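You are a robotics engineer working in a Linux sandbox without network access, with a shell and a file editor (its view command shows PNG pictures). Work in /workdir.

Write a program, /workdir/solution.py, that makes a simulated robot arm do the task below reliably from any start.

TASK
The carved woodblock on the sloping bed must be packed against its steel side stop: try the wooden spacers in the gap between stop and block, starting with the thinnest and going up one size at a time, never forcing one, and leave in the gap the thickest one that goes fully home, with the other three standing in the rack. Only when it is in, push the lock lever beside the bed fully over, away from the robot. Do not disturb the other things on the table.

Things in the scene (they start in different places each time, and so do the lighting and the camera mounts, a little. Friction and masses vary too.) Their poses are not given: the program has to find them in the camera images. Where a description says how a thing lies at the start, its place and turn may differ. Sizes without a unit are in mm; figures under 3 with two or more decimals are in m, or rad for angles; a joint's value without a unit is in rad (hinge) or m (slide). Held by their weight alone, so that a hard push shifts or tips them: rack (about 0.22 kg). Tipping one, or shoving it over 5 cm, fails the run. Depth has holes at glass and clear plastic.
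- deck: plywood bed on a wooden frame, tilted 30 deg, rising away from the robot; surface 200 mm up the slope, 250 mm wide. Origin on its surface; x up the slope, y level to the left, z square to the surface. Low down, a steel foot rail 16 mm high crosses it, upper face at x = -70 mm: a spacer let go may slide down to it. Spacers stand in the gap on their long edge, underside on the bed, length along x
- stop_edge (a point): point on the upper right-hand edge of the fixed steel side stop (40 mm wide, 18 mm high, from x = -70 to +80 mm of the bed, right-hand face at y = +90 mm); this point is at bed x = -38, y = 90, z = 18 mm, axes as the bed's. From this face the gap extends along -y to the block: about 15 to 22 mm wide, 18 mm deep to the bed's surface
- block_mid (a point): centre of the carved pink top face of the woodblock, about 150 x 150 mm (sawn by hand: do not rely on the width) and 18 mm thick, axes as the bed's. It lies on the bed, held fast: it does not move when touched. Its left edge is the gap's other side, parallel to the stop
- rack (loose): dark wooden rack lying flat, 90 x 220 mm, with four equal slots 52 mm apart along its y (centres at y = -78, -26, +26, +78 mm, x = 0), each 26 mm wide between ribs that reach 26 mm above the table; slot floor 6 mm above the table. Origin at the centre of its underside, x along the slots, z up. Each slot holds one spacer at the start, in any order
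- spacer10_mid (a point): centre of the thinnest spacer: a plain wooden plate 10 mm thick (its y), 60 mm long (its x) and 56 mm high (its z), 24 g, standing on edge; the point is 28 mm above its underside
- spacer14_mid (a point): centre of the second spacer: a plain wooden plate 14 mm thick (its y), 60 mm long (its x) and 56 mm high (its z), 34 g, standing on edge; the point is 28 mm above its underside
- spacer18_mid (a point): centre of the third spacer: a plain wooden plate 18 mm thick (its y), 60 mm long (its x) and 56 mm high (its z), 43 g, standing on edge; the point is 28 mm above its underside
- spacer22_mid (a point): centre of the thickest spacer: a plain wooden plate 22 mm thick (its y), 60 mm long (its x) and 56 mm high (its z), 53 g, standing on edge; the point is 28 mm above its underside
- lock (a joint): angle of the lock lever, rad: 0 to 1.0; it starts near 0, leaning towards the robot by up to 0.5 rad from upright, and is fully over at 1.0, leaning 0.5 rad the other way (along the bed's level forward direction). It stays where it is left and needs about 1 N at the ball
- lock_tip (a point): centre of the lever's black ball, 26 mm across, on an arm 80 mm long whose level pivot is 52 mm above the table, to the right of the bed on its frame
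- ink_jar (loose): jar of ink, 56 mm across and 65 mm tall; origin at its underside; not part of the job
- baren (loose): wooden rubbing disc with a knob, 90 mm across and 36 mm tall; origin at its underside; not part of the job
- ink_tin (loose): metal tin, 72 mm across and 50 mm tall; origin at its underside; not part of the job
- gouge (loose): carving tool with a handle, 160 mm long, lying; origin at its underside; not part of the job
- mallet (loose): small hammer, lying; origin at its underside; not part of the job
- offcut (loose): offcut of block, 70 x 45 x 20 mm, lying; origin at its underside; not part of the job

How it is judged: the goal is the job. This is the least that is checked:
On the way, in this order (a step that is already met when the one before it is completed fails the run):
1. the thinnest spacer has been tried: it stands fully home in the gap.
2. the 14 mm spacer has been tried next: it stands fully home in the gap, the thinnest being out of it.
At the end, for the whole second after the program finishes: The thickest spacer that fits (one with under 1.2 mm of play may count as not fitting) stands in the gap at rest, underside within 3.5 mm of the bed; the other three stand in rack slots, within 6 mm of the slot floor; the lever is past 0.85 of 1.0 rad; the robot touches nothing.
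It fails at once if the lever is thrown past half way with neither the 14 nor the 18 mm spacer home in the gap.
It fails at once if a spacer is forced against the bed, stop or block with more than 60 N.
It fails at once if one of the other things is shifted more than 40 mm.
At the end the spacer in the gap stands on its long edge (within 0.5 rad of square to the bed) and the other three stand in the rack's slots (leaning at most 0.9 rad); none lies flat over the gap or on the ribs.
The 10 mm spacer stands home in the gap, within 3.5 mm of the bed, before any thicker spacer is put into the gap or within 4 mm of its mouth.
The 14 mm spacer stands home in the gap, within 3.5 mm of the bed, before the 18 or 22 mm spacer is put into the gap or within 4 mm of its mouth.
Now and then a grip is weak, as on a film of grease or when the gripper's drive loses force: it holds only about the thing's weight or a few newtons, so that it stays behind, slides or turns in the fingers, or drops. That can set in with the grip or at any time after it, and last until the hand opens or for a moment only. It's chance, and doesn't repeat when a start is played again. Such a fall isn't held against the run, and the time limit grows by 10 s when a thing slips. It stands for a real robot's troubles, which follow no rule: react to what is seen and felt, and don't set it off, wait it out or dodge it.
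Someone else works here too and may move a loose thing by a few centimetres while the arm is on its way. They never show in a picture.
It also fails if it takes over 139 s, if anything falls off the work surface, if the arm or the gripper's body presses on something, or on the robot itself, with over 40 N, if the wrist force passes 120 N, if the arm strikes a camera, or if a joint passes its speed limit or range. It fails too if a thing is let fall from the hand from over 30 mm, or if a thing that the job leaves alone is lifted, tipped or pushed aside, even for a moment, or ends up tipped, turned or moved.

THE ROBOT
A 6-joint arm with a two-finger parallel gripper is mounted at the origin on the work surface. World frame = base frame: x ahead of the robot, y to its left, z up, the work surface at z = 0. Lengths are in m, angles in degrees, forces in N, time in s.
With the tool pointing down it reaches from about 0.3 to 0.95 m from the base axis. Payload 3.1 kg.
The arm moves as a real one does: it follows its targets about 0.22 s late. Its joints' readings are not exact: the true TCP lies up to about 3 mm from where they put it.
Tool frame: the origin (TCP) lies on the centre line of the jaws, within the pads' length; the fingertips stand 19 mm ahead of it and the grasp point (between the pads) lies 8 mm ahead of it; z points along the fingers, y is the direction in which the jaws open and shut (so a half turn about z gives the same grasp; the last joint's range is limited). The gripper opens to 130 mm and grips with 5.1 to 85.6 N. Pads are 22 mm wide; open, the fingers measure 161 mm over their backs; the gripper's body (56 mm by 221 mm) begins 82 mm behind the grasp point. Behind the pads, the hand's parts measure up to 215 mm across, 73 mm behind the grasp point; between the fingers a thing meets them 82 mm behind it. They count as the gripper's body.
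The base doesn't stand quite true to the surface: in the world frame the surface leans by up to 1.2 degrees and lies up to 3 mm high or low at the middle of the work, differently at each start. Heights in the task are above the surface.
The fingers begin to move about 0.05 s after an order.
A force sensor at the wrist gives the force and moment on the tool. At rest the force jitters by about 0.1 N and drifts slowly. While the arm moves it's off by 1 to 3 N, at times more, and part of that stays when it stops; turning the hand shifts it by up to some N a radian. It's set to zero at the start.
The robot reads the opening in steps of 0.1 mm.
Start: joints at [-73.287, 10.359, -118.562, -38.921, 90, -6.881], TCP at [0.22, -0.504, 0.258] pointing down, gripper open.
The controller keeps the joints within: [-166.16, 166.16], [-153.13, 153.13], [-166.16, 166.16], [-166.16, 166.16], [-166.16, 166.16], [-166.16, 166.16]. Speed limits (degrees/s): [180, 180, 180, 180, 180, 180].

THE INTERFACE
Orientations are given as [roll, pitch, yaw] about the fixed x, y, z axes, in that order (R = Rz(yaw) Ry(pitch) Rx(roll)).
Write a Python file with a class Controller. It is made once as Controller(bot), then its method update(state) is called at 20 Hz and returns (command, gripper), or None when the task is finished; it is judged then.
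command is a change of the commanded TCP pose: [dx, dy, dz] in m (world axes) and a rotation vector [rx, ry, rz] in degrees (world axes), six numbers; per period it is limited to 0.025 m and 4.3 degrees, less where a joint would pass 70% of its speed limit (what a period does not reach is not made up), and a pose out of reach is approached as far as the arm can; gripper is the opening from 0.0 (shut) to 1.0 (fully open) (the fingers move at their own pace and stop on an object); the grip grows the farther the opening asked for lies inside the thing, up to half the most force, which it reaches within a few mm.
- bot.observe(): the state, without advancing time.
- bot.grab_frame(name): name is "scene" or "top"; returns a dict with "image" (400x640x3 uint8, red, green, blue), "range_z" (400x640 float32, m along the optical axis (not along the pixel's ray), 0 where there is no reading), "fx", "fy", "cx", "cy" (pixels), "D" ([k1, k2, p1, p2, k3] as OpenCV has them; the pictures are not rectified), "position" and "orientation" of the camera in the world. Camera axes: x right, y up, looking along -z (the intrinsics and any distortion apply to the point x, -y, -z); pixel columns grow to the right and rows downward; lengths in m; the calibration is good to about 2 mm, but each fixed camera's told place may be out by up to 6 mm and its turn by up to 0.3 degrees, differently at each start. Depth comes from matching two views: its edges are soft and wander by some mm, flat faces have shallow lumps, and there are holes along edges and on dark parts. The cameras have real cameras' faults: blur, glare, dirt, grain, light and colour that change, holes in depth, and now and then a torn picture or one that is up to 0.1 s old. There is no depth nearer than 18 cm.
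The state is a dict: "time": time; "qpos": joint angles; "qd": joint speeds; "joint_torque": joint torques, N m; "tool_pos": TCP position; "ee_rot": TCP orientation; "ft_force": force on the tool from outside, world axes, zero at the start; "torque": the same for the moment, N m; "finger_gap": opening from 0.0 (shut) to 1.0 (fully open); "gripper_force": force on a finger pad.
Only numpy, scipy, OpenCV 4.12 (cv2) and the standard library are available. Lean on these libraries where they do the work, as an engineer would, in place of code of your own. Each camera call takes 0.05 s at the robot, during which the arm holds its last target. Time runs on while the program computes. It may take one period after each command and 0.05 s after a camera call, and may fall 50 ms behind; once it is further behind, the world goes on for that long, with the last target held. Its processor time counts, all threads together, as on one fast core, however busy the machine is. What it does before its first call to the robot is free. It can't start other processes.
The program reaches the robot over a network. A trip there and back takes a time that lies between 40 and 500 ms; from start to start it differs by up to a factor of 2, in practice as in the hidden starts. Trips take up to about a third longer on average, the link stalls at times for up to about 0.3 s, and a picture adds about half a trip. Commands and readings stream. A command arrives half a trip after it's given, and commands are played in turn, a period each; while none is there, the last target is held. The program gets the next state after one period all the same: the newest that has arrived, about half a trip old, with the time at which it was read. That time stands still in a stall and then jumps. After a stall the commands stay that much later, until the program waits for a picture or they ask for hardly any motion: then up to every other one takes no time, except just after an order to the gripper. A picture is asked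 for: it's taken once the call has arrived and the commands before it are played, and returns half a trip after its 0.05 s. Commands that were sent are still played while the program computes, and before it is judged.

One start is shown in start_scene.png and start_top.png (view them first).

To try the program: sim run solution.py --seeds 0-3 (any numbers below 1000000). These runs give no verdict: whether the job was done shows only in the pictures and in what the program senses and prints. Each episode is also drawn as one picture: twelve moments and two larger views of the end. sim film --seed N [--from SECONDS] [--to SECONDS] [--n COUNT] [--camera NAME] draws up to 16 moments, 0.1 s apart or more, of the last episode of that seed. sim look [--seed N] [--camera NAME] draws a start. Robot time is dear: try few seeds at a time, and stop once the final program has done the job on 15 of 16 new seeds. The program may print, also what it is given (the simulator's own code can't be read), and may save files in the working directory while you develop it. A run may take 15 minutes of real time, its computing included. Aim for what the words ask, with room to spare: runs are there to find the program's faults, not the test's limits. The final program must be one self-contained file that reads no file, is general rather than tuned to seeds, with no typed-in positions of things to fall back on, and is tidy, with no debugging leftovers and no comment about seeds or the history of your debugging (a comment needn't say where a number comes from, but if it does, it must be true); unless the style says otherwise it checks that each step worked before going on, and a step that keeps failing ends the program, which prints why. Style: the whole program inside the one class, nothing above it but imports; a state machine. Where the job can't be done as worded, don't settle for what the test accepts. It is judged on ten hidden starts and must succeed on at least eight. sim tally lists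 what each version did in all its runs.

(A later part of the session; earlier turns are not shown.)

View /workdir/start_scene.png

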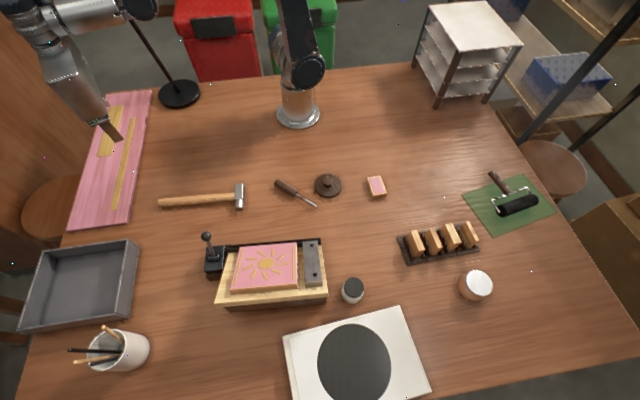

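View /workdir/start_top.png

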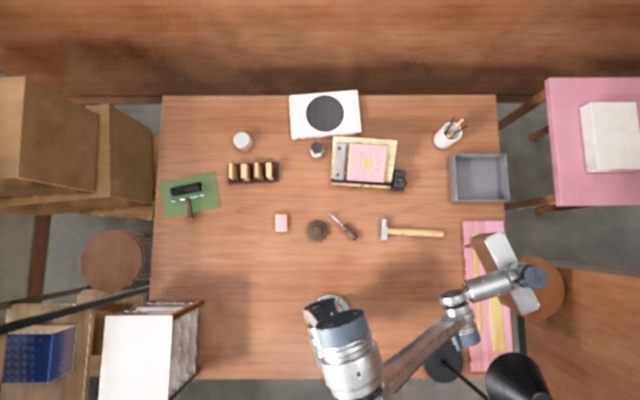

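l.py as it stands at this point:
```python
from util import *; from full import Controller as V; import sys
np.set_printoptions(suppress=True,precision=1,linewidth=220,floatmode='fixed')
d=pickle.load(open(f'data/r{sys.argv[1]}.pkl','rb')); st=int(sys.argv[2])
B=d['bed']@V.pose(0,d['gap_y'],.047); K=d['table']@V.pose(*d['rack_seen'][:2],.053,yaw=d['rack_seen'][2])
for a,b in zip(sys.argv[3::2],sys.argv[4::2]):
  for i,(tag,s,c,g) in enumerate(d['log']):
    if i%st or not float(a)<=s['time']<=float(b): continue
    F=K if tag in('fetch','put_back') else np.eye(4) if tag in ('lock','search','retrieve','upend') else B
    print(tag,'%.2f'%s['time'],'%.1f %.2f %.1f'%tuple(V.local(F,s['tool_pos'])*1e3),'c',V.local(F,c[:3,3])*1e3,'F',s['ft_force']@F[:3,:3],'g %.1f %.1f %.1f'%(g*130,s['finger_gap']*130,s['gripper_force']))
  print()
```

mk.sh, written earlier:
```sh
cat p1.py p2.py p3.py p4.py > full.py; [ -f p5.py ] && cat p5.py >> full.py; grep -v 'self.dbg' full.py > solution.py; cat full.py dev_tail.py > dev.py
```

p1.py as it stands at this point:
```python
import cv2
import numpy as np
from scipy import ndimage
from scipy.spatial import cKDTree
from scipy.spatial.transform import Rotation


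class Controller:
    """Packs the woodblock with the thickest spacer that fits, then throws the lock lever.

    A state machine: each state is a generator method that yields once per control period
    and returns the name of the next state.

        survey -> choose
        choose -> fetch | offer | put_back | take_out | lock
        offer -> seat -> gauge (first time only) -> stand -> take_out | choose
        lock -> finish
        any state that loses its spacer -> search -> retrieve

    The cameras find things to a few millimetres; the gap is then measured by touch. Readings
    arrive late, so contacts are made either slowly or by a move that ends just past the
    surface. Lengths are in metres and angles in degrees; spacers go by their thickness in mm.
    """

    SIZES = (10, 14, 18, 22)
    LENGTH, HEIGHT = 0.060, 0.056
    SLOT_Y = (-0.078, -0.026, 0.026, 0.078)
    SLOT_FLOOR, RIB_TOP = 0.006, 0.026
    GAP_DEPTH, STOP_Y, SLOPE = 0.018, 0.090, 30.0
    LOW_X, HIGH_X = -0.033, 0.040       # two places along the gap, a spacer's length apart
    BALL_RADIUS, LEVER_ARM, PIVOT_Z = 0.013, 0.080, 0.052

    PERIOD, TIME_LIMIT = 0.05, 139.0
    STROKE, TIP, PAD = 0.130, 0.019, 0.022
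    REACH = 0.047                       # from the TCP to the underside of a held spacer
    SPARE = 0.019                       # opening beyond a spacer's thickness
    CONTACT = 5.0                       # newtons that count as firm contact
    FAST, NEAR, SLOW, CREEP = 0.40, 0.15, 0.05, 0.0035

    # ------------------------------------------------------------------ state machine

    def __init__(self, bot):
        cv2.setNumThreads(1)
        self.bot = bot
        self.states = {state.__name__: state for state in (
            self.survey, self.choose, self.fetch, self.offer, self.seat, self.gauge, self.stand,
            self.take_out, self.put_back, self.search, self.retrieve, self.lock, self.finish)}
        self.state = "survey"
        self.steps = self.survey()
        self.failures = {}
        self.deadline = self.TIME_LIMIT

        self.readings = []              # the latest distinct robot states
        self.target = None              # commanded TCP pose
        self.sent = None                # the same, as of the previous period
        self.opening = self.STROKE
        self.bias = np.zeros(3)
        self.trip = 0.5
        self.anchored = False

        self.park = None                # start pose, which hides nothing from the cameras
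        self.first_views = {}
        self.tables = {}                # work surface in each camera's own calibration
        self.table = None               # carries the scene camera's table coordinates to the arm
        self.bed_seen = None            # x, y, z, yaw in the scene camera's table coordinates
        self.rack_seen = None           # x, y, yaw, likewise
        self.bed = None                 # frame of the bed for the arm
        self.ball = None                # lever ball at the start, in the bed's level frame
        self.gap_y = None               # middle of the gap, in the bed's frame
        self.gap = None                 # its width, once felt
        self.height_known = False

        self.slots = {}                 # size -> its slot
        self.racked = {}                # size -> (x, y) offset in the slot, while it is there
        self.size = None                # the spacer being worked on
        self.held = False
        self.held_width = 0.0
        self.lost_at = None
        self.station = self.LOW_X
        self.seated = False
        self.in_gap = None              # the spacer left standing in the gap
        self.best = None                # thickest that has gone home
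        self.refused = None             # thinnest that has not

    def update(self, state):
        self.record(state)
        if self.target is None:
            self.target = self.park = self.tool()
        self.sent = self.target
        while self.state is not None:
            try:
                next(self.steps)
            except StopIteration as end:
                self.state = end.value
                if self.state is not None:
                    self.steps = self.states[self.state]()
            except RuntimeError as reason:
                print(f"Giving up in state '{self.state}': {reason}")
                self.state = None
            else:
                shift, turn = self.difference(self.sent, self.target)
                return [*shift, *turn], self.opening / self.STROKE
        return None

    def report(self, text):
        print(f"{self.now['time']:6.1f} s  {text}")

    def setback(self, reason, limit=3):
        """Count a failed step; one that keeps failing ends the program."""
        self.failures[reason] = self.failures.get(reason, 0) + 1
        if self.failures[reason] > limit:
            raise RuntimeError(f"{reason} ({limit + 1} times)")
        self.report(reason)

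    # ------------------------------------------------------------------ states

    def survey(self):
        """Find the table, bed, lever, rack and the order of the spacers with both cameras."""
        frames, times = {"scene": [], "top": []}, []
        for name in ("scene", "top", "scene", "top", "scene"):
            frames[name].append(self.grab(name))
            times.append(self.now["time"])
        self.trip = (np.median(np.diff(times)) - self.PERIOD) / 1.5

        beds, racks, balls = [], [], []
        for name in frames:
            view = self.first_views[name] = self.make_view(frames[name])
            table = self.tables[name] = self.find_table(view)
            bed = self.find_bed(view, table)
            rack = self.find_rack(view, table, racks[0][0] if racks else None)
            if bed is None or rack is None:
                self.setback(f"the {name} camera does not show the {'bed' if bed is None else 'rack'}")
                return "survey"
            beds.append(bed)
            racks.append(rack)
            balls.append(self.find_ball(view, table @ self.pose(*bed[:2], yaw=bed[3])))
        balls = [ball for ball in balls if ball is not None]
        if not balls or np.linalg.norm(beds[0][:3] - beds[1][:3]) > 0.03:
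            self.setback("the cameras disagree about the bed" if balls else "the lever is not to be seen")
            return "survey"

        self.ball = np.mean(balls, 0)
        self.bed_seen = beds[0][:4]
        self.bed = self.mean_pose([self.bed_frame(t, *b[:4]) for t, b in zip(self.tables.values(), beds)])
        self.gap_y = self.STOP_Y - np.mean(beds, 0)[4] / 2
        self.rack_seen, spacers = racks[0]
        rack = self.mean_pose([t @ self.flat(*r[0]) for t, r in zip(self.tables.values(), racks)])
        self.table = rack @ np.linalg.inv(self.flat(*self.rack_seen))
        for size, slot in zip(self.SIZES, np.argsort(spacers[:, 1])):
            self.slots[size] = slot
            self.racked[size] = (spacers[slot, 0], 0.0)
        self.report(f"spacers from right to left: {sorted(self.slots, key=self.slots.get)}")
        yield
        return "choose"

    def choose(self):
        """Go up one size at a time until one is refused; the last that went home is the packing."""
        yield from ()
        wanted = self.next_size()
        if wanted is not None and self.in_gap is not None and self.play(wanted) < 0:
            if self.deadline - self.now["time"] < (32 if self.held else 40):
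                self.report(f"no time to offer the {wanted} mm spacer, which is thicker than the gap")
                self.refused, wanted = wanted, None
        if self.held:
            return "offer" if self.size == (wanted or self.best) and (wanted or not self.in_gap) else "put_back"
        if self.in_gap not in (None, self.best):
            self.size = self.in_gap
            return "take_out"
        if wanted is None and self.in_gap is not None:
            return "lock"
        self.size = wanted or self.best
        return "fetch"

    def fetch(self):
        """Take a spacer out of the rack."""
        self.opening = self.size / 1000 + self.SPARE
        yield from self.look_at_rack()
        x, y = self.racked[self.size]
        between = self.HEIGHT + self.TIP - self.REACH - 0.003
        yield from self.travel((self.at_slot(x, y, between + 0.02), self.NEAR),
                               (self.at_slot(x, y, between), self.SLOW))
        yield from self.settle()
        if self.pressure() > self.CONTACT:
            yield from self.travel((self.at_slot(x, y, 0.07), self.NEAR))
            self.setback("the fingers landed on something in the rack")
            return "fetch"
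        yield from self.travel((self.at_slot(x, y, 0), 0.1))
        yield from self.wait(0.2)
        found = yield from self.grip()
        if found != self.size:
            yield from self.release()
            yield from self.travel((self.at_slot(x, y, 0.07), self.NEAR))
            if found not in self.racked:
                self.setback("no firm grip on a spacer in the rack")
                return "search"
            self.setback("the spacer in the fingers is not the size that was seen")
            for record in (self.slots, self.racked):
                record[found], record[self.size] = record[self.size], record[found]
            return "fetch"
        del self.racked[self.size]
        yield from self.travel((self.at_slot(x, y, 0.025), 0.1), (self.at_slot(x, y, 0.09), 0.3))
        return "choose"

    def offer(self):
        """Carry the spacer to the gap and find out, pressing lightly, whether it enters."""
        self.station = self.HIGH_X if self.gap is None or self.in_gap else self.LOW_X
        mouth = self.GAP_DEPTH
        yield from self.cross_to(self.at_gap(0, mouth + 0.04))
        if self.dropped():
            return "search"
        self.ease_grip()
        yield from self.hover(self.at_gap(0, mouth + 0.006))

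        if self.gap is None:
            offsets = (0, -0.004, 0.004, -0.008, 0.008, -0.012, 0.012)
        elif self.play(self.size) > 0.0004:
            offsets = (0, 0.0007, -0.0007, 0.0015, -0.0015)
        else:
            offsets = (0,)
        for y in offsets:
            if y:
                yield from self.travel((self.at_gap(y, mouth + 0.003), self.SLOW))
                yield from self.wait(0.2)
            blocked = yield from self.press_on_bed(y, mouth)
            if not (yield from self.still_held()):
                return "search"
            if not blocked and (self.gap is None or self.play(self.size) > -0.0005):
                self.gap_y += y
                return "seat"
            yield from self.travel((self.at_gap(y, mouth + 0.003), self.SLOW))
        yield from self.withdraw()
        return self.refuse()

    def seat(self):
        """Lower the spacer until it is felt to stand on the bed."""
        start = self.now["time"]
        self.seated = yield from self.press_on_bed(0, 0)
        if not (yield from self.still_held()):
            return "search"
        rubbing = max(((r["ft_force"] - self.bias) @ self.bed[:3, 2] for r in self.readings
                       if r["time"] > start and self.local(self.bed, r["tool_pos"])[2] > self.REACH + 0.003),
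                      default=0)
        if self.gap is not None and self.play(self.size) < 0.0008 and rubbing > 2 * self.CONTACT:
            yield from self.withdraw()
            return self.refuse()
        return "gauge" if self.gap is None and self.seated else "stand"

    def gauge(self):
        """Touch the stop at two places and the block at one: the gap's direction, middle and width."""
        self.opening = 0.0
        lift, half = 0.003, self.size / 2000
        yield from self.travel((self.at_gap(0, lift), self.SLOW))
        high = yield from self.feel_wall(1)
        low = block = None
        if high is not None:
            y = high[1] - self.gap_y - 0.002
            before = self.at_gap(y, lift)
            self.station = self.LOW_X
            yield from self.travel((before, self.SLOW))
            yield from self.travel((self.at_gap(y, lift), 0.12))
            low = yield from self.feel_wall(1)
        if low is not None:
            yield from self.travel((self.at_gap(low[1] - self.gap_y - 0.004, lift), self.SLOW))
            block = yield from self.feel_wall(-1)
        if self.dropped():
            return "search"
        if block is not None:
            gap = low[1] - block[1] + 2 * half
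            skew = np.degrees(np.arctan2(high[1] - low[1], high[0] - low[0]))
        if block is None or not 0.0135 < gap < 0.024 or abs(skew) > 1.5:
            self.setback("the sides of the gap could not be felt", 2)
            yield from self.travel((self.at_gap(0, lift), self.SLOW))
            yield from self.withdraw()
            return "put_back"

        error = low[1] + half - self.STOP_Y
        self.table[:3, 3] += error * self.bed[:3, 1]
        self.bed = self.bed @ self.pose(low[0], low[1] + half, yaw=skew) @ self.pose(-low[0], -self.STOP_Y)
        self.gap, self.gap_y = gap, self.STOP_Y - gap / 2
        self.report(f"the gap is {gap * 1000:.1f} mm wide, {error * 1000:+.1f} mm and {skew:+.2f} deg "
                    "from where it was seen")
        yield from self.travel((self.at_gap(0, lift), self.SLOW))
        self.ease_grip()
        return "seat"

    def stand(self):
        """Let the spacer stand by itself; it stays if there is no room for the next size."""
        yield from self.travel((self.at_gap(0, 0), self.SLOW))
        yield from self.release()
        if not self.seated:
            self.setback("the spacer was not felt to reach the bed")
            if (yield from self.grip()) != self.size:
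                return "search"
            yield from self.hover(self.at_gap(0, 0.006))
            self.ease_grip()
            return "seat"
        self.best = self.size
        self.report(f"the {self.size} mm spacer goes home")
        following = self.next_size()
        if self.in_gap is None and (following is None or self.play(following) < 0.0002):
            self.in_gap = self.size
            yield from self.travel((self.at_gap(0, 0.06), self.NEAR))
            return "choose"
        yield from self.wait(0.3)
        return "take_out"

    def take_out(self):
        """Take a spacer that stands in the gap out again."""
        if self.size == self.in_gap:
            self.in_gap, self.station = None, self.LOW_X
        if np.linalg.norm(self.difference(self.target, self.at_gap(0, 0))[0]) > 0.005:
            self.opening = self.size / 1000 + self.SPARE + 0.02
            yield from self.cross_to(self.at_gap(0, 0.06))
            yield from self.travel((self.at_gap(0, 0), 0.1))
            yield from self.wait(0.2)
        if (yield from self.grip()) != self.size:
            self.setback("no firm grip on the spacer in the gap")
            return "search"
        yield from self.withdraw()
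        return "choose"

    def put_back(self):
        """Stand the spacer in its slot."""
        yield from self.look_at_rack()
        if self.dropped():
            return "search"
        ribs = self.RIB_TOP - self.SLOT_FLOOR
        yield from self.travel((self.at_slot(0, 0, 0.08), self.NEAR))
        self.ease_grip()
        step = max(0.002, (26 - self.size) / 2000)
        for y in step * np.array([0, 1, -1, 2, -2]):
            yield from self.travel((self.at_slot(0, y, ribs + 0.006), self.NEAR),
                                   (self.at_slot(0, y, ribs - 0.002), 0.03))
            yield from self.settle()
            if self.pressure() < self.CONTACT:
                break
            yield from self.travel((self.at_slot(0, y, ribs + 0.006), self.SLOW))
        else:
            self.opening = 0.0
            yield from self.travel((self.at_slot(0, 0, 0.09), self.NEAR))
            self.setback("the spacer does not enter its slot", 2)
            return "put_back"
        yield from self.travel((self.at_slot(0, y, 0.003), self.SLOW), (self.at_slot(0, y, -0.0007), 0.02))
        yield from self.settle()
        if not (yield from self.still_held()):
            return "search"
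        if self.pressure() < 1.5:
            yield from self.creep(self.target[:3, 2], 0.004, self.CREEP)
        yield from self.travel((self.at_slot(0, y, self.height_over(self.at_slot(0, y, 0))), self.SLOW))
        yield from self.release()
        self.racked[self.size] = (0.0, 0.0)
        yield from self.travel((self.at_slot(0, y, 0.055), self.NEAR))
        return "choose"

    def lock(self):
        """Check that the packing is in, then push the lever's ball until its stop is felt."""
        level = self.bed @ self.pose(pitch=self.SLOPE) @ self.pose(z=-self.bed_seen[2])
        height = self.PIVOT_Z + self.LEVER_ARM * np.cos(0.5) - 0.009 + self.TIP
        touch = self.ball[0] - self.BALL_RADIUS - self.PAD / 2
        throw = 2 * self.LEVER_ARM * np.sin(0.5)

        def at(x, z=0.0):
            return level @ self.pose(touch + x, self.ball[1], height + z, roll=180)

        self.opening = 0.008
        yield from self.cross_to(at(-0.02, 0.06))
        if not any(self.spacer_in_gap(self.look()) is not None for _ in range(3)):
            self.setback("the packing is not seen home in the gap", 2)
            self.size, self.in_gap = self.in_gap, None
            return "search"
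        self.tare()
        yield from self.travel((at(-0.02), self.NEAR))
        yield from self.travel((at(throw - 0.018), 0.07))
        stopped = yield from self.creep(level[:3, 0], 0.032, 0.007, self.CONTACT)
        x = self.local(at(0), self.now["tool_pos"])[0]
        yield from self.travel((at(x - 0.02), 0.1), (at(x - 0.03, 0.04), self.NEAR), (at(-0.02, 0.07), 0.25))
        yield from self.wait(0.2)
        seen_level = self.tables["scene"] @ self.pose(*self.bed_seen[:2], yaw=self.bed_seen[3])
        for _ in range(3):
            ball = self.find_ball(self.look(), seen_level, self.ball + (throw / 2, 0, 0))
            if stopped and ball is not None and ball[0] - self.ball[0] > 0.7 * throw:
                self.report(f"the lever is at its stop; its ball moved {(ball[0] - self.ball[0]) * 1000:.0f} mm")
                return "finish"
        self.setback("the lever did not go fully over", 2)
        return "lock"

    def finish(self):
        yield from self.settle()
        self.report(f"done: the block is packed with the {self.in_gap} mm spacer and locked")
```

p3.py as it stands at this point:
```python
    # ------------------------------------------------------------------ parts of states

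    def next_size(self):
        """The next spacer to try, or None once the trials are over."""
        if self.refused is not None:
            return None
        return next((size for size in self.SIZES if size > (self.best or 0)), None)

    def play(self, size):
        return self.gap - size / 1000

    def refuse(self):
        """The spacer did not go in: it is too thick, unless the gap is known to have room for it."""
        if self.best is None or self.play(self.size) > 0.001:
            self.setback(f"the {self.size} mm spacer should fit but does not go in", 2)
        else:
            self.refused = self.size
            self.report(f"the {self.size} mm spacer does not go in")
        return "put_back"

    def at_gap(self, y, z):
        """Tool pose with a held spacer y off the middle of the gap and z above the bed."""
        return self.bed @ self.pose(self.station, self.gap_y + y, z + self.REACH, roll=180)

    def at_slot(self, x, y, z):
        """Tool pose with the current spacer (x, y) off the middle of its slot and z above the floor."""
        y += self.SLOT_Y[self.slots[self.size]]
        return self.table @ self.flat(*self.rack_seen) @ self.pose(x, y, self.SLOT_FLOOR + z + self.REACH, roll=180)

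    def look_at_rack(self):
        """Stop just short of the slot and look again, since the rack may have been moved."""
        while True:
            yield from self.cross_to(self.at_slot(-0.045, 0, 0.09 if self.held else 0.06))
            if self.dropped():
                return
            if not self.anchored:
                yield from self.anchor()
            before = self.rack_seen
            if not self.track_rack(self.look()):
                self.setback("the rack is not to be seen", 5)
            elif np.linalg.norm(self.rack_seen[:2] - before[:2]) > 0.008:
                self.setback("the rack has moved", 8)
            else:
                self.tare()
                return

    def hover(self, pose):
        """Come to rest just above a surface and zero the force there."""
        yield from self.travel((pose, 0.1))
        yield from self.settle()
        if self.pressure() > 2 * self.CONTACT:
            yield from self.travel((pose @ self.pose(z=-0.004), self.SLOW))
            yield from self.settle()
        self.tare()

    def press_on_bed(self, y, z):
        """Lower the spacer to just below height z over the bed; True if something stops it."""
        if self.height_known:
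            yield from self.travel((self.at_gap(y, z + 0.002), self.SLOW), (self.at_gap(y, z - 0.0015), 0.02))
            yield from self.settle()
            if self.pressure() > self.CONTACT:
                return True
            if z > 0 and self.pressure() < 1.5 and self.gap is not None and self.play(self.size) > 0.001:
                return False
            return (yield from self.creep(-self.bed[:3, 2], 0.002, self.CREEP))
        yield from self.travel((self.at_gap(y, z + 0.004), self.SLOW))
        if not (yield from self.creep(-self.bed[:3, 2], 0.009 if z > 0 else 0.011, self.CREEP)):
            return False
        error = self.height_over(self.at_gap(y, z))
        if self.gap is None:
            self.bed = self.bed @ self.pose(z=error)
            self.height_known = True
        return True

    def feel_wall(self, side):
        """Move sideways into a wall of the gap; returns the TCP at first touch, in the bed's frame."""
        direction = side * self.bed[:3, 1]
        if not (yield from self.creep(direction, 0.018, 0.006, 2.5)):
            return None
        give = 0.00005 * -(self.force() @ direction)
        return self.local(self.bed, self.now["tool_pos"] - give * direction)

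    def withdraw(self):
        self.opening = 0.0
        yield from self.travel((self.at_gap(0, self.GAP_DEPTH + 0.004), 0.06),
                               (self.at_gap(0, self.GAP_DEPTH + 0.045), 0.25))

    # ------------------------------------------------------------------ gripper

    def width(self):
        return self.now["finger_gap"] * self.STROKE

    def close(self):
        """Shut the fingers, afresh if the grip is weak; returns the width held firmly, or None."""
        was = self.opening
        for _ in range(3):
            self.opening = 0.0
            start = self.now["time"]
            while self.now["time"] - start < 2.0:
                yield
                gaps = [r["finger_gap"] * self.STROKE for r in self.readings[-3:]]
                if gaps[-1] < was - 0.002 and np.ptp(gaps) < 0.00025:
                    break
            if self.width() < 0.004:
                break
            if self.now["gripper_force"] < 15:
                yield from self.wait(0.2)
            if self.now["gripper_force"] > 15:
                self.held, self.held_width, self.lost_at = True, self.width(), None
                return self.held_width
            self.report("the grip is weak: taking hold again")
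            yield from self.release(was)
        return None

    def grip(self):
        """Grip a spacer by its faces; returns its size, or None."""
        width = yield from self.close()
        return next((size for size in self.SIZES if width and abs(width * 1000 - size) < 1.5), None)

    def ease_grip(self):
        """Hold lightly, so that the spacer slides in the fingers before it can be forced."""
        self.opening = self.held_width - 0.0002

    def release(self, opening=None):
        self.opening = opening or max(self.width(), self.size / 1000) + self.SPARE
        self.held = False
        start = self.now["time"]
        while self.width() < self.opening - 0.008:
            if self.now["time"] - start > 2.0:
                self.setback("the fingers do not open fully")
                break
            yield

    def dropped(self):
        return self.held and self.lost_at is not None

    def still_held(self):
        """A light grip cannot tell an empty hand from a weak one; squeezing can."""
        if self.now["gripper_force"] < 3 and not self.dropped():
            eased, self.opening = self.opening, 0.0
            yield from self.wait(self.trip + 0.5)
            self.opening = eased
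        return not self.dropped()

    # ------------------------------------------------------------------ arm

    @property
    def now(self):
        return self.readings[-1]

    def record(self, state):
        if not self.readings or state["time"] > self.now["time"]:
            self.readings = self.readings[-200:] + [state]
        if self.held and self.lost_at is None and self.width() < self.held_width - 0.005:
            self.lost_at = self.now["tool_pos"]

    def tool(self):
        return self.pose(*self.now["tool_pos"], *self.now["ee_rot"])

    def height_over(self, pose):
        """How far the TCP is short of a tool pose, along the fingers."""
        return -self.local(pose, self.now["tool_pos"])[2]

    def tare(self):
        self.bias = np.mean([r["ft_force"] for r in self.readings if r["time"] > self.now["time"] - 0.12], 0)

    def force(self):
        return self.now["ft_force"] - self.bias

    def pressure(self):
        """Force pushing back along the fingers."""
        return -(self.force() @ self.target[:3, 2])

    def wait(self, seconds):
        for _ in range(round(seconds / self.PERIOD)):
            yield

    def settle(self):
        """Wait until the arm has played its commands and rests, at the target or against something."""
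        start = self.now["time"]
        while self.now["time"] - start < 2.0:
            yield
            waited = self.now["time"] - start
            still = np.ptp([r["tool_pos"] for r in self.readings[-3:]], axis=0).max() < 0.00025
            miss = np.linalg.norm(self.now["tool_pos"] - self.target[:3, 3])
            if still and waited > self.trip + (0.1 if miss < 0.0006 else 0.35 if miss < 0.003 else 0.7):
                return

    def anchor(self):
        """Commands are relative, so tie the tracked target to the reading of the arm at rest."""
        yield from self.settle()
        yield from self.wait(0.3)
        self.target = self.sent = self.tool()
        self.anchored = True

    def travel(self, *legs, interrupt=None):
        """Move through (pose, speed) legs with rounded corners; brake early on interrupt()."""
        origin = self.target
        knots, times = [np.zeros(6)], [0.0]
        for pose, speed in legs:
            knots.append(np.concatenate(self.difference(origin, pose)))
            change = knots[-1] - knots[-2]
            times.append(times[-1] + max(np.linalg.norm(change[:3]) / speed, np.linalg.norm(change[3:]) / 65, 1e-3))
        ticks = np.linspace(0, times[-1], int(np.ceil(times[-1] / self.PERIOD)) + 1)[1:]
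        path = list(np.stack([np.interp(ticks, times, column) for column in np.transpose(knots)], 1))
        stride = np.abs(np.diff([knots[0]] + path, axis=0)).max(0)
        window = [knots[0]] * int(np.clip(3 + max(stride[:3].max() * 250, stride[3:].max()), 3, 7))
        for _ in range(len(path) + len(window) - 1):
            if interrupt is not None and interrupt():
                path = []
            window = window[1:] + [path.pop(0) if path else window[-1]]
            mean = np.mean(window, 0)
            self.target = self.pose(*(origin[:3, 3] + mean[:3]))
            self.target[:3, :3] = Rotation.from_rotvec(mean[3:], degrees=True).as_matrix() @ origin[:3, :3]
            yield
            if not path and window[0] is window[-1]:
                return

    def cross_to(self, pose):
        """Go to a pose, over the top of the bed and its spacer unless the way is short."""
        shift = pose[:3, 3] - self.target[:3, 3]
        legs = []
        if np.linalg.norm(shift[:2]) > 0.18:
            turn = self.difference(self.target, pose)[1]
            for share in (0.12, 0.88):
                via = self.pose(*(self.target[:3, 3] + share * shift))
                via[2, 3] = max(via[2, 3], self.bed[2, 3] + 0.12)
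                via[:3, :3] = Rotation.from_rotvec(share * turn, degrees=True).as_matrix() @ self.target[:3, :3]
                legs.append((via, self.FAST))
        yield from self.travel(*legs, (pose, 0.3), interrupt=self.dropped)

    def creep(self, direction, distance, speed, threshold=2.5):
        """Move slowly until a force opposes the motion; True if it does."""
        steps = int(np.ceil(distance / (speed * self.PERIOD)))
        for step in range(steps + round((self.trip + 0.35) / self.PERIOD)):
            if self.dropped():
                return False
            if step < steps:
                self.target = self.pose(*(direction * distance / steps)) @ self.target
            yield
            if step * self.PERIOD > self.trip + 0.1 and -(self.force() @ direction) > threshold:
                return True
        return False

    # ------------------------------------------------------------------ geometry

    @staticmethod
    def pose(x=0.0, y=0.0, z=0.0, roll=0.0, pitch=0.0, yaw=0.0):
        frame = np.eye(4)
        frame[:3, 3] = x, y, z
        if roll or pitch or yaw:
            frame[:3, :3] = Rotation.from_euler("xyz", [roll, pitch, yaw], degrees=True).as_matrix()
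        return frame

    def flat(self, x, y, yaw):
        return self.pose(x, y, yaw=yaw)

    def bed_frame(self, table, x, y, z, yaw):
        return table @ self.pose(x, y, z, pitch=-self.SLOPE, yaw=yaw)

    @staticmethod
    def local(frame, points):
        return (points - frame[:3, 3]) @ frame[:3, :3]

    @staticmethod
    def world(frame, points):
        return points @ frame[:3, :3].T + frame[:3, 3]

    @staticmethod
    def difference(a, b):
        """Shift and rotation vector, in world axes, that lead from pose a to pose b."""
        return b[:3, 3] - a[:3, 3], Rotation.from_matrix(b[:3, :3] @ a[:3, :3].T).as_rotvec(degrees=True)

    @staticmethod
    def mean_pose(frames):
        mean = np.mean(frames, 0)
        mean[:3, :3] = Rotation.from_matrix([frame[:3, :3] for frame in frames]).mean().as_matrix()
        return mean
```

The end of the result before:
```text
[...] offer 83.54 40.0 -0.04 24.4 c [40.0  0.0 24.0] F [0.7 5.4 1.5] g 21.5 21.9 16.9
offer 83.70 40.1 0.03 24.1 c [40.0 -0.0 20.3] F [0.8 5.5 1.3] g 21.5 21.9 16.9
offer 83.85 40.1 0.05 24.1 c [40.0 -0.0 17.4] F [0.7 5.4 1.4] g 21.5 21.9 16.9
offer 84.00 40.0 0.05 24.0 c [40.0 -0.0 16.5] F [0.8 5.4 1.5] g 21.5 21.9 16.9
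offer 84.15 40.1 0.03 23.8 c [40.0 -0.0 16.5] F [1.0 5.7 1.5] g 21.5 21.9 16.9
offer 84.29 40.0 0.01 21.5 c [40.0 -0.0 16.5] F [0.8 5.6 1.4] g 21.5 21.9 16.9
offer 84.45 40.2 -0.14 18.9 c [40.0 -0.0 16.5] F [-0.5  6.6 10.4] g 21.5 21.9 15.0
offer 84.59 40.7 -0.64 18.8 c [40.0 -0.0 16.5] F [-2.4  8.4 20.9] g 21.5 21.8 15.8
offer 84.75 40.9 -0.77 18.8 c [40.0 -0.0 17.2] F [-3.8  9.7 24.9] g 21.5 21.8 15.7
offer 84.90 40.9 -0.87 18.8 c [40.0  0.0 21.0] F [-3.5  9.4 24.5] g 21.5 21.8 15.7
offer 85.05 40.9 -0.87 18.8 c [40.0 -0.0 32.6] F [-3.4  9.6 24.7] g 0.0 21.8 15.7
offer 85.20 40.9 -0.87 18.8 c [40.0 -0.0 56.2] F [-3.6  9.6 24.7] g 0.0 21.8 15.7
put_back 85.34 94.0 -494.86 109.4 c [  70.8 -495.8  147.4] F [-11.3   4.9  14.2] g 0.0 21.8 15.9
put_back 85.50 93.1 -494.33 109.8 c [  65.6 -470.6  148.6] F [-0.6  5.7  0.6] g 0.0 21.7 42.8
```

```bash
cd /workdir; python3 l.py 8626 4 96.5 100.2; python3 l.py 8477 3 76 79.5
sed -i 's/self.held_width - 0.0002/self.held_width - 0.00005/' p3.py; sed -i 's/yield from self.wait(0.2)\n        found/X/' p1.py
python3 - <<'E'
s=open('p1.py').read()
s=s.replace("wait(0.2)\n        found","wait(0.35)\n        found").replace("0.032, 0.007, self.CONTACT)","0.032, 0.006, 4.0)")
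open('p1.py','w').write(s)
E
sh mk.sh; sim run dev.py --seeds 2-7
```

```text
lock 96.56 415.4 -418.28 183.3 c [ 415.1 -417.7  124.9] F [1.3 6.3 0.5] g 8.0 8.0 0.0
lock 96.76 415.4 -418.75 167.3 c [ 427.5 -415.4  124.7] F [0.9 4.7 1.2] g 8.0 8.0 0.0
lock 96.96 414.7 -418.48 142.5 c [ 440.9 -412.9  124.4] F [ 0.6  5.3 -0.3] g 8.0 8.0 0.0
lock 97.16 414.9 -418.45 128.1 c [ 454.4 -410.5  124.2] F [ 1.3  5.4 -0.3] g 8.0 8.0 0.0
lock 97.36 423.4 -415.86 124.6 c [ 467.8 -408.0  124.0] F [1.3 6.1 0.3] g 8.0 8.0 0.0
lock 97.55 436.6 -413.94 124.7 c [ 481.3 -405.5  123.7] F [-0.2  6.6  3.1] g 8.0 8.0 0.9
lock 97.76 450.6 -411.38 124.4 c [ 491.4 -403.7  123.6] F [-0.0  5.8  1.9] g 8.0 8.0 0.6
lock 97.94 463.1 -408.89 124.1 c [ 492.8 -403.4  123.6] F [1.0 6.1 0.8] g 8.0 8.0 0.5
lock 98.15 477.1 -406.22 123.7 c [ 494.1 -403.2  123.5] F [1.2 5.4 0.7] g 8.0 8.0 0.4
lock 98.35 487.8 -403.93 123.1 c [ 495.5 -402.9  123.5] F [ 0.9  6.1 -1.0] g 8.0 8.0 0.5
lock 98.56 491.8 -403.31 123.3 c [ 496.9 -402.7  123.5] F [ 0.8  6.1 -0.7] g 8.0 8.0 0.6
lock 98.76 493.6 -403.15 123.4 c [ 498.2 -402.4  123.5] F [ 0.4  5.9 -0.8] g 8.0 8.0 0.6
lock 98.96 495.1 -402.97 123.5 c [ 499.6 -402.1  123.4] F [ 0.3  5.8 -0.7] g 8.0 8.0 0.6
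lock 99.16 496.5 -402.75 123.5 c [ 501.0 -401.9  123.4] F [ 0.6  5.6 -0.8] g 8.0 8.0 0.6
lock 99.36 496.9 -402.79 123.3 c [ 495.6 -402.9  123.5] F [-6.3  6.8  2.9] g 8.0 8.0 3.9
lock 99.55 497.1 -402.88 123.1 c [ 479.4 -405.9  127.6] F [-11.3   8.6   6.4] g 8.0 8.0 6.6
lock 99.76 497.3 -402.97 123.0 c [ 470.6 -407.6  150.9] F [-16.4  10.4  10.2] g 8.0 8.0 9.3
lock 99.96 496.8 -402.97 123.1 c [ 445.9 -412.3  176.9] F [-3.8  9.1  5.6] g 8.0 8.0 3.0
lock 100.16 486.6 -403.24 126.4 c [ 417.3 -417.7  193.7] F [ 1.2  5.9 -0.6] g 8.0 8.0 0.0

put_back 76.07 -2.7 -77.87 75.7 c [  0.0 -78.0  23.1] F [-8.8 -2.8  0.3] g 21.5 21.8 15.9
put_back 76.22 1.5 -77.90 62.4 c [ -0.0 -78.0  19.1] F [-7.8 -2.4 -0.7] g 21.5 21.8 15.9
put_back 76.37 1.7 -77.92 43.0 c [  0.0 -78.0  18.0] F [-7.9 -2.6 -0.3] g 21.5 21.8 15.9
put_back 76.52 1.4 -77.94 29.0 c [  0.0 -78.0  18.0] F [-8.5 -2.0 -0.9] g 21.5 21.8 15.9
put_back 76.67 0.8 -77.85 21.8 c [  0.0 -78.0  18.0] F [-8.1 -2.4  0.0] g 21.5 21.8 15.9
put_back 76.81 0.4 -77.82 19.3 c [  0.0 -78.0  18.0] F [-8.3 -2.7 -0.1] g 21.5 21.8 15.9
put_back 76.97 0.2 -77.80 18.4 c [  0.0 -78.0  18.0] F [-8.1 -2.6 -0.1] g 21.5 21.8 15.9
put_back 77.12 0.1 -77.80 18.2 c [  0.0 -78.0  15.6] F [-8.3 -2.7 -0.2] g 21.5 21.8 15.9
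put_back 77.27 0.1 -77.80 18.1 c [ -0.0 -78.0   8.3] F [-8.3 -2.5 -0.1] g 21.5 21.8 15.9
put_back 77.42 0.0 -77.79 18.0 c [ -0.0 -78.0   2.3] F [-8.2 -2.7  0.1] g 21.5 21.8 15.9
put_back 77.57 0.2 -77.82 16.3 c [  0.0 -78.0  -0.4] F [-8.1 -2.7  0.1] g 21.5 21.8 15.9
put_back 77.72 0.0 -77.84 10.7 c [ -0.0 -78.0  -0.7] F [-8.5 -2.3 -0.0] g 21.5 21.8 15.9
put_back 77.87 -0.1 -77.81 4.7 c [ -0.0 -78.0  -0.7] F [-8.4 -3.1 -0.3] g 21.5 21.8 15.9
put_back 78.03 -0.1 -77.80 1.0 c [ -0.0 -78.0  -0.7] F [-8.2 -2.9  0.1] g 21.5 21.8 15.9
put_back 78.17 0.6 -77.81 0.5 c [ -0.0 -78.0  -0.7] F [-9.9 -2.5  6.6] g 21.5 21.8 15.8
put_back 78.32 0.9 -77.81 0.4 c [ -0.0 -78.0   0.1] F [-10.0  -2.7   7.6] g 21.5 21.8 15.8
put_back 78.47 0.9 -77.81 0.4 c [ -0.0 -78.0   0.4] F [-9.9 -2.7  7.9] g 41.0 21.8 15.8
put_back 78.62 0.9 -77.81 0.4 c [ -0.0 -78.0   0.4] F [-10.2  -2.6   8.2] g 41.0 21.8 15.8
put_back 78.77 0.6 -77.81 0.1 c [ -0.0 -78.0   0.4] F [-8.6 -2.4 -0.5] g 41.0 26.7 0.0
put_back 78.88 0.3 -77.73 -0.1 c [ -0.0 -78.0  10.7] F [-7.8 -2.4  0.5] g 41.0 39.4 0.0
put_back 78.88 0.3 -77.73 -0.1 c [ -0.0 -78.0  31.1] F [-7.8 -2.4  0.5] g 41.0 39.4 0.0
put_back 79.22 -0.2 -77.77 -0.1 c [ -0.0 -78.0  49.9] F [-8.2 -2.5  0.2] g 41.0 40.9 0.0
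lock 79.37 498.1 113.65 61.0 c [498.2 111.2 118.2] F [-7.7 -3.5  0.3] g 8.0 40.9 0.0
lock 79.46 497.9 113.63 61.3 c [495.8  97.5 139.8] F [-7.6 -3.5 -0.0] g 8.0 40.9 0.0

seed 2: ran (20.64 s, 1.24 s of it while the program computed)
  peaks (forces smoothed over 0.04 s; joint_speed as a share of its limit): {'wrist_N': 2.72, 'joint_speed': 0.41}
  printed:
       2.4 s  spacers from right to left: [22, 10, 14, 18]
          [rack 7.9] 0.47 0.07 [-4.  0.  0.] [ 0.74 -0.03  0.11] [-4.02 -0.26]
          [weak 11.7 fetch F=3.4]
      12.4 s  lost at [0.395 0.288 0.097]
          [0.8639 trip 0.31 (0N) survey@0.0 (0N) fetch@3.5 (4N) offer@11.9 (3N) search@12.4 (4N) None@17.2 ]
seed 3: ran (83.55 s, 1.94 s of it while the program computed)
  peaks (forces smoothed over 0.04 s; joint_speed as a share of its limit): {'wrist_N': 23.86, 'joint_speed': 0.38}
  printed:
       3.1 s  spacers from right to left: [14, 22, 10, 18]
      29.0 s  the gap is 17.4 mm wide, +1.5 mm and +0.11 deg from where it was seen
      31.1 s  the 10 mm spacer goes home
          [weak 32.4 take_out F=2.7]
      52.0 s  the 14 mm spacer goes home
      64.1 s  the 18 mm spacer does not go in
          [weak 65.4 put_back F=3.8]
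          [gap] (85, 0.054393872932720924, array([-0.061, -0.014])) -0.038
      81.3 s  the lever is at its stop; its ball moved 70 mm
      81.8 s  done: the block is packed with the 14 mm spacer and locked
          [0.8504 trip 0.41 (0N) survey@0.0 (0N) fetch@4.3 (6N) offer@13.3 (4N) seat@19.8 (4N) gauge@22.5 (19N) seat@29.3 (12N) stand@30.4 (13N) take_out@31.4 (2N) put_back@32.9 (17N) fetch@40.5 (4N) offer@46.0 (6N) seat@49.9 (19N) stand@51.3 (20N) fetch@52.5 (4N) offer@59.3 (13N) put_back@64.1 (19N) lock@72.0 (25N) finish@80.6 (2N) None@81.8 ]
seed 4: ran (105.72 s, 2.4 s of it while the program computed)
  peaks (forces smoothed over 0.04 s; joint_speed as a share of its limit): {'wrist_N': 23.48, 'joint_speed': 0.53}
  printed:
       2.8 s  spacers from right to left: [14, 10, 18, 22]
          [weak 12.5 fetch F=4.6]
      27.5 s  the gap is 19.6 mm wide, +1.0 mm and +0.22 deg from where it was seen
      30.2 s  the 10 mm spacer goes home
      51.0 s  the 14 mm spacer goes home
      72.7 s  the 18 mm spacer goes home
      85.7 s  the 22 mm spacer does not go in
          [gap] (106, 0.05591268608592101, array([-0.065, -0.011])) -0.038
     103.6 s  the lever is at its stop; its ball moved 76 mm
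     104.1 s  done: the block is packed with the 18 mm spacer and locked
          [0.8726 trip 0.36 (0N) survey@0.0 (0N) fetch@4.0 (5N) offer@13.1 (5N) seat@19.3 (3N) gauge@21.2 (12N) seat@27.9 (10N) stand@29.5 (15N) take_out@30.5 (4N) put_back@31.9 (16N) fetch@39.2 (5N) offer@44.3 (7N) seat@48.1 (3N) stand@50.3 (12N) take_out@51.3 (4N) put_back@52.7 (18N) fetch@59.9 (5N) offer@65.7 (5N) seat@69.8 (3N) stand@71.9 (13N) fetch@73.3 (6N) offer@80.1 (12N) put_back@85.7 (7N) lock@93.0 (21N) finish@103.0 (4N) None@104.1 ]
seed 5: ran (95.37 s, 2.27 s of it while the program computed)
  peaks (forces smoothed over 0.04 s; joint_speed as a share of its limit): {'wrist_N': 19.26, 'joint_speed': 0.62}
  printed:
       2.5 s  spacers from right to left: [18, 14, 22, 10]
      27.0 s  the gap is 20.8 mm wide, +1.1 mm and +0.22 deg from where it was seen
      29.0 s  the 10 mm spacer goes home
          [rack 38.5] 0.59 0.08 [0. 0. 0.] [0.15 0.18 0.72] [-4.56 -0.91]
      48.1 s  the 14 mm spacer goes home
          [rack 57.3] 0.58 0.09 [0. 0. 0.] [-0.21 -0.07  0.1 ] [-4.3   1.42]
      66.7 s  the 18 mm spacer goes home
      77.6 s  the 22 mm spacer does not go in
          [rack 79.4] 0.51 0.13 [-4.  0.  0.] [-2.39 -0.44  0.42] [0. 0.]
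          [gap] (110, 0.055933435334020856, array([-0.069, -0.01 ])) -0.038
      93.3 s  the lever is at its stop; its ball moved 74 mm
      93.7 s  done: the block is packed with the 18 mm spacer and locked
          [0.8540 trip 0.32 (0N) survey@0.0 (0N) fetch@3.7 (4N) offer@12.2 (9N) seat@18.2 (7N) gauge@20.3 (21N) seat@27.3 (16N) stand@28.3 (17N) take_out@29.3 (6N) put_back@30.6 (8N) fetch@37.3 (4N) offer@42.6 (7N) seat@46.1 (20N) stand@47.4 (21N) take_out@48.4 (6N) put_back@49.7 (7N) fetch@56.3 (4N) offer@61.4 (10N) seat@64.8 (20N) stand@66.1 (21N) fetch@67.3 (7N) offer@73.3 (16N) put_back@77.6 (7N) lock@84.1 (19N) finish@92.7 (3N) None@93.7 ]
seed 6: ran (49.07 s, 1.72 s of it while the program computed)
  peaks (forces smoothed over 0.04 s; joint_speed as a share of its limit): {'wrist_N': 18.09, 'joint_speed': 0.59}
  printed:
       2.3 s  spacers from right to left: [22, 10, 18, 14]
      25.6 s  the gap is 16.7 mm wide, +0.4 mm and +0.04 deg from where it was seen
      27.5 s  the 10 mm spacer goes home
          [rack 36.5] 0.5 0.1 [0. 0. 0.] [-0.4   0.06 -0.37] [-5.92  1.38]
          [weak 39.9 fetch F=2.7]
      41.0 s  lost at [0.606 0.32  0.09 ]
          [0.8602 trip 0.29 (0N) survey@0.0 (0N) fetch@3.5 (6N) offer@11.8 (7N) seat@17.9 (6N) gauge@20.0 (20N) seat@25.9 (17N) stand@26.9 (19N) take_out@27.8 (4N) put_back@29.1 (7N) fetch@35.4 (6N) offer@40.5 (6N) search@41.0 (6N) None@45.6 ]
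seed 7: ran (99.72 s, 2.33 s of it while the program computed)
  peaks (forces smoothed over 0.04 s; joint_speed as a share of its limit): {'wrist_N': 19.59, 'joint_speed': 0.63}
  printed:
       2.3 s  spacers from right to left: [10, 22, 14, 18]
          [weak 21.9 gauge F=3.2]
      26.9 s  the gap is 19.2 mm wide, +1.2 mm and -0.04 deg from where it was seen
      28.7 s  the 10 mm spacer goes home
      47.6 s  the 14 mm spacer goes home
      71.1 s  the 18 mm spacer goes home
          [rack 73.5] 0.48 0.11 [-4. -4.  0.] [-2.41 -0.91 -0.31] [-1.46  0.17]
      81.7 s  the 22 mm spacer does not go in
          [rack 83.4] 0.38 0.13 [-4. -4.  0.] [-2.49 -1.08 -0.24] [0. 0.]
          [gap] (105, 0.055418474134515006, array([-0.069, -0.012])) -0.038
      97.5 s  the lever is at its stop; its ball moved 71 mm
      98.1 s  done: the block is packed with the 18 mm spacer and locked
          [0.8345 trip 0.30 (0N) survey@0.0 (0N) fetch@3.5 (5N) offer@11.4 (6N) seat@17.6 (7N) gauge@20.2 (21N) seat@27.2 (16N) stand@28.1 (18N) take_out@29.0 (4N) put_back@30.4 (10N) fetch@36.6 (4N) offer@41.8 (5N) seat@45.7 (17N) stand@46.9 (19N) take_out@47.9 (4N) put_back@49.2 (8N) fetch@55.7 (4N) offer@60.8 (17N) seat@69.2 (18N) stand@70.5 (18N) fetch@71.7 (7N) offer@77.5 (16N) put_back@81.7 (8N) lock@87.9 (22N) finish@97.0 (3N) None@98.1 ]
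seed 2 drawn, picture: /workdir/pics/film_16_2.png
seed 3 drawn, picture: /workdir/pics/film_16_3.png
seed 4 drawn, picture: /workdir/pics/film_16_4.png
seed 5 drawn, picture: /workdir/pics/film_16_5.png
seed 6 drawn, picture: /workdir/pics/film_16_6.png
seed 7 drawn, picture: /workdir/pics/film_16_7.png
6 run
```

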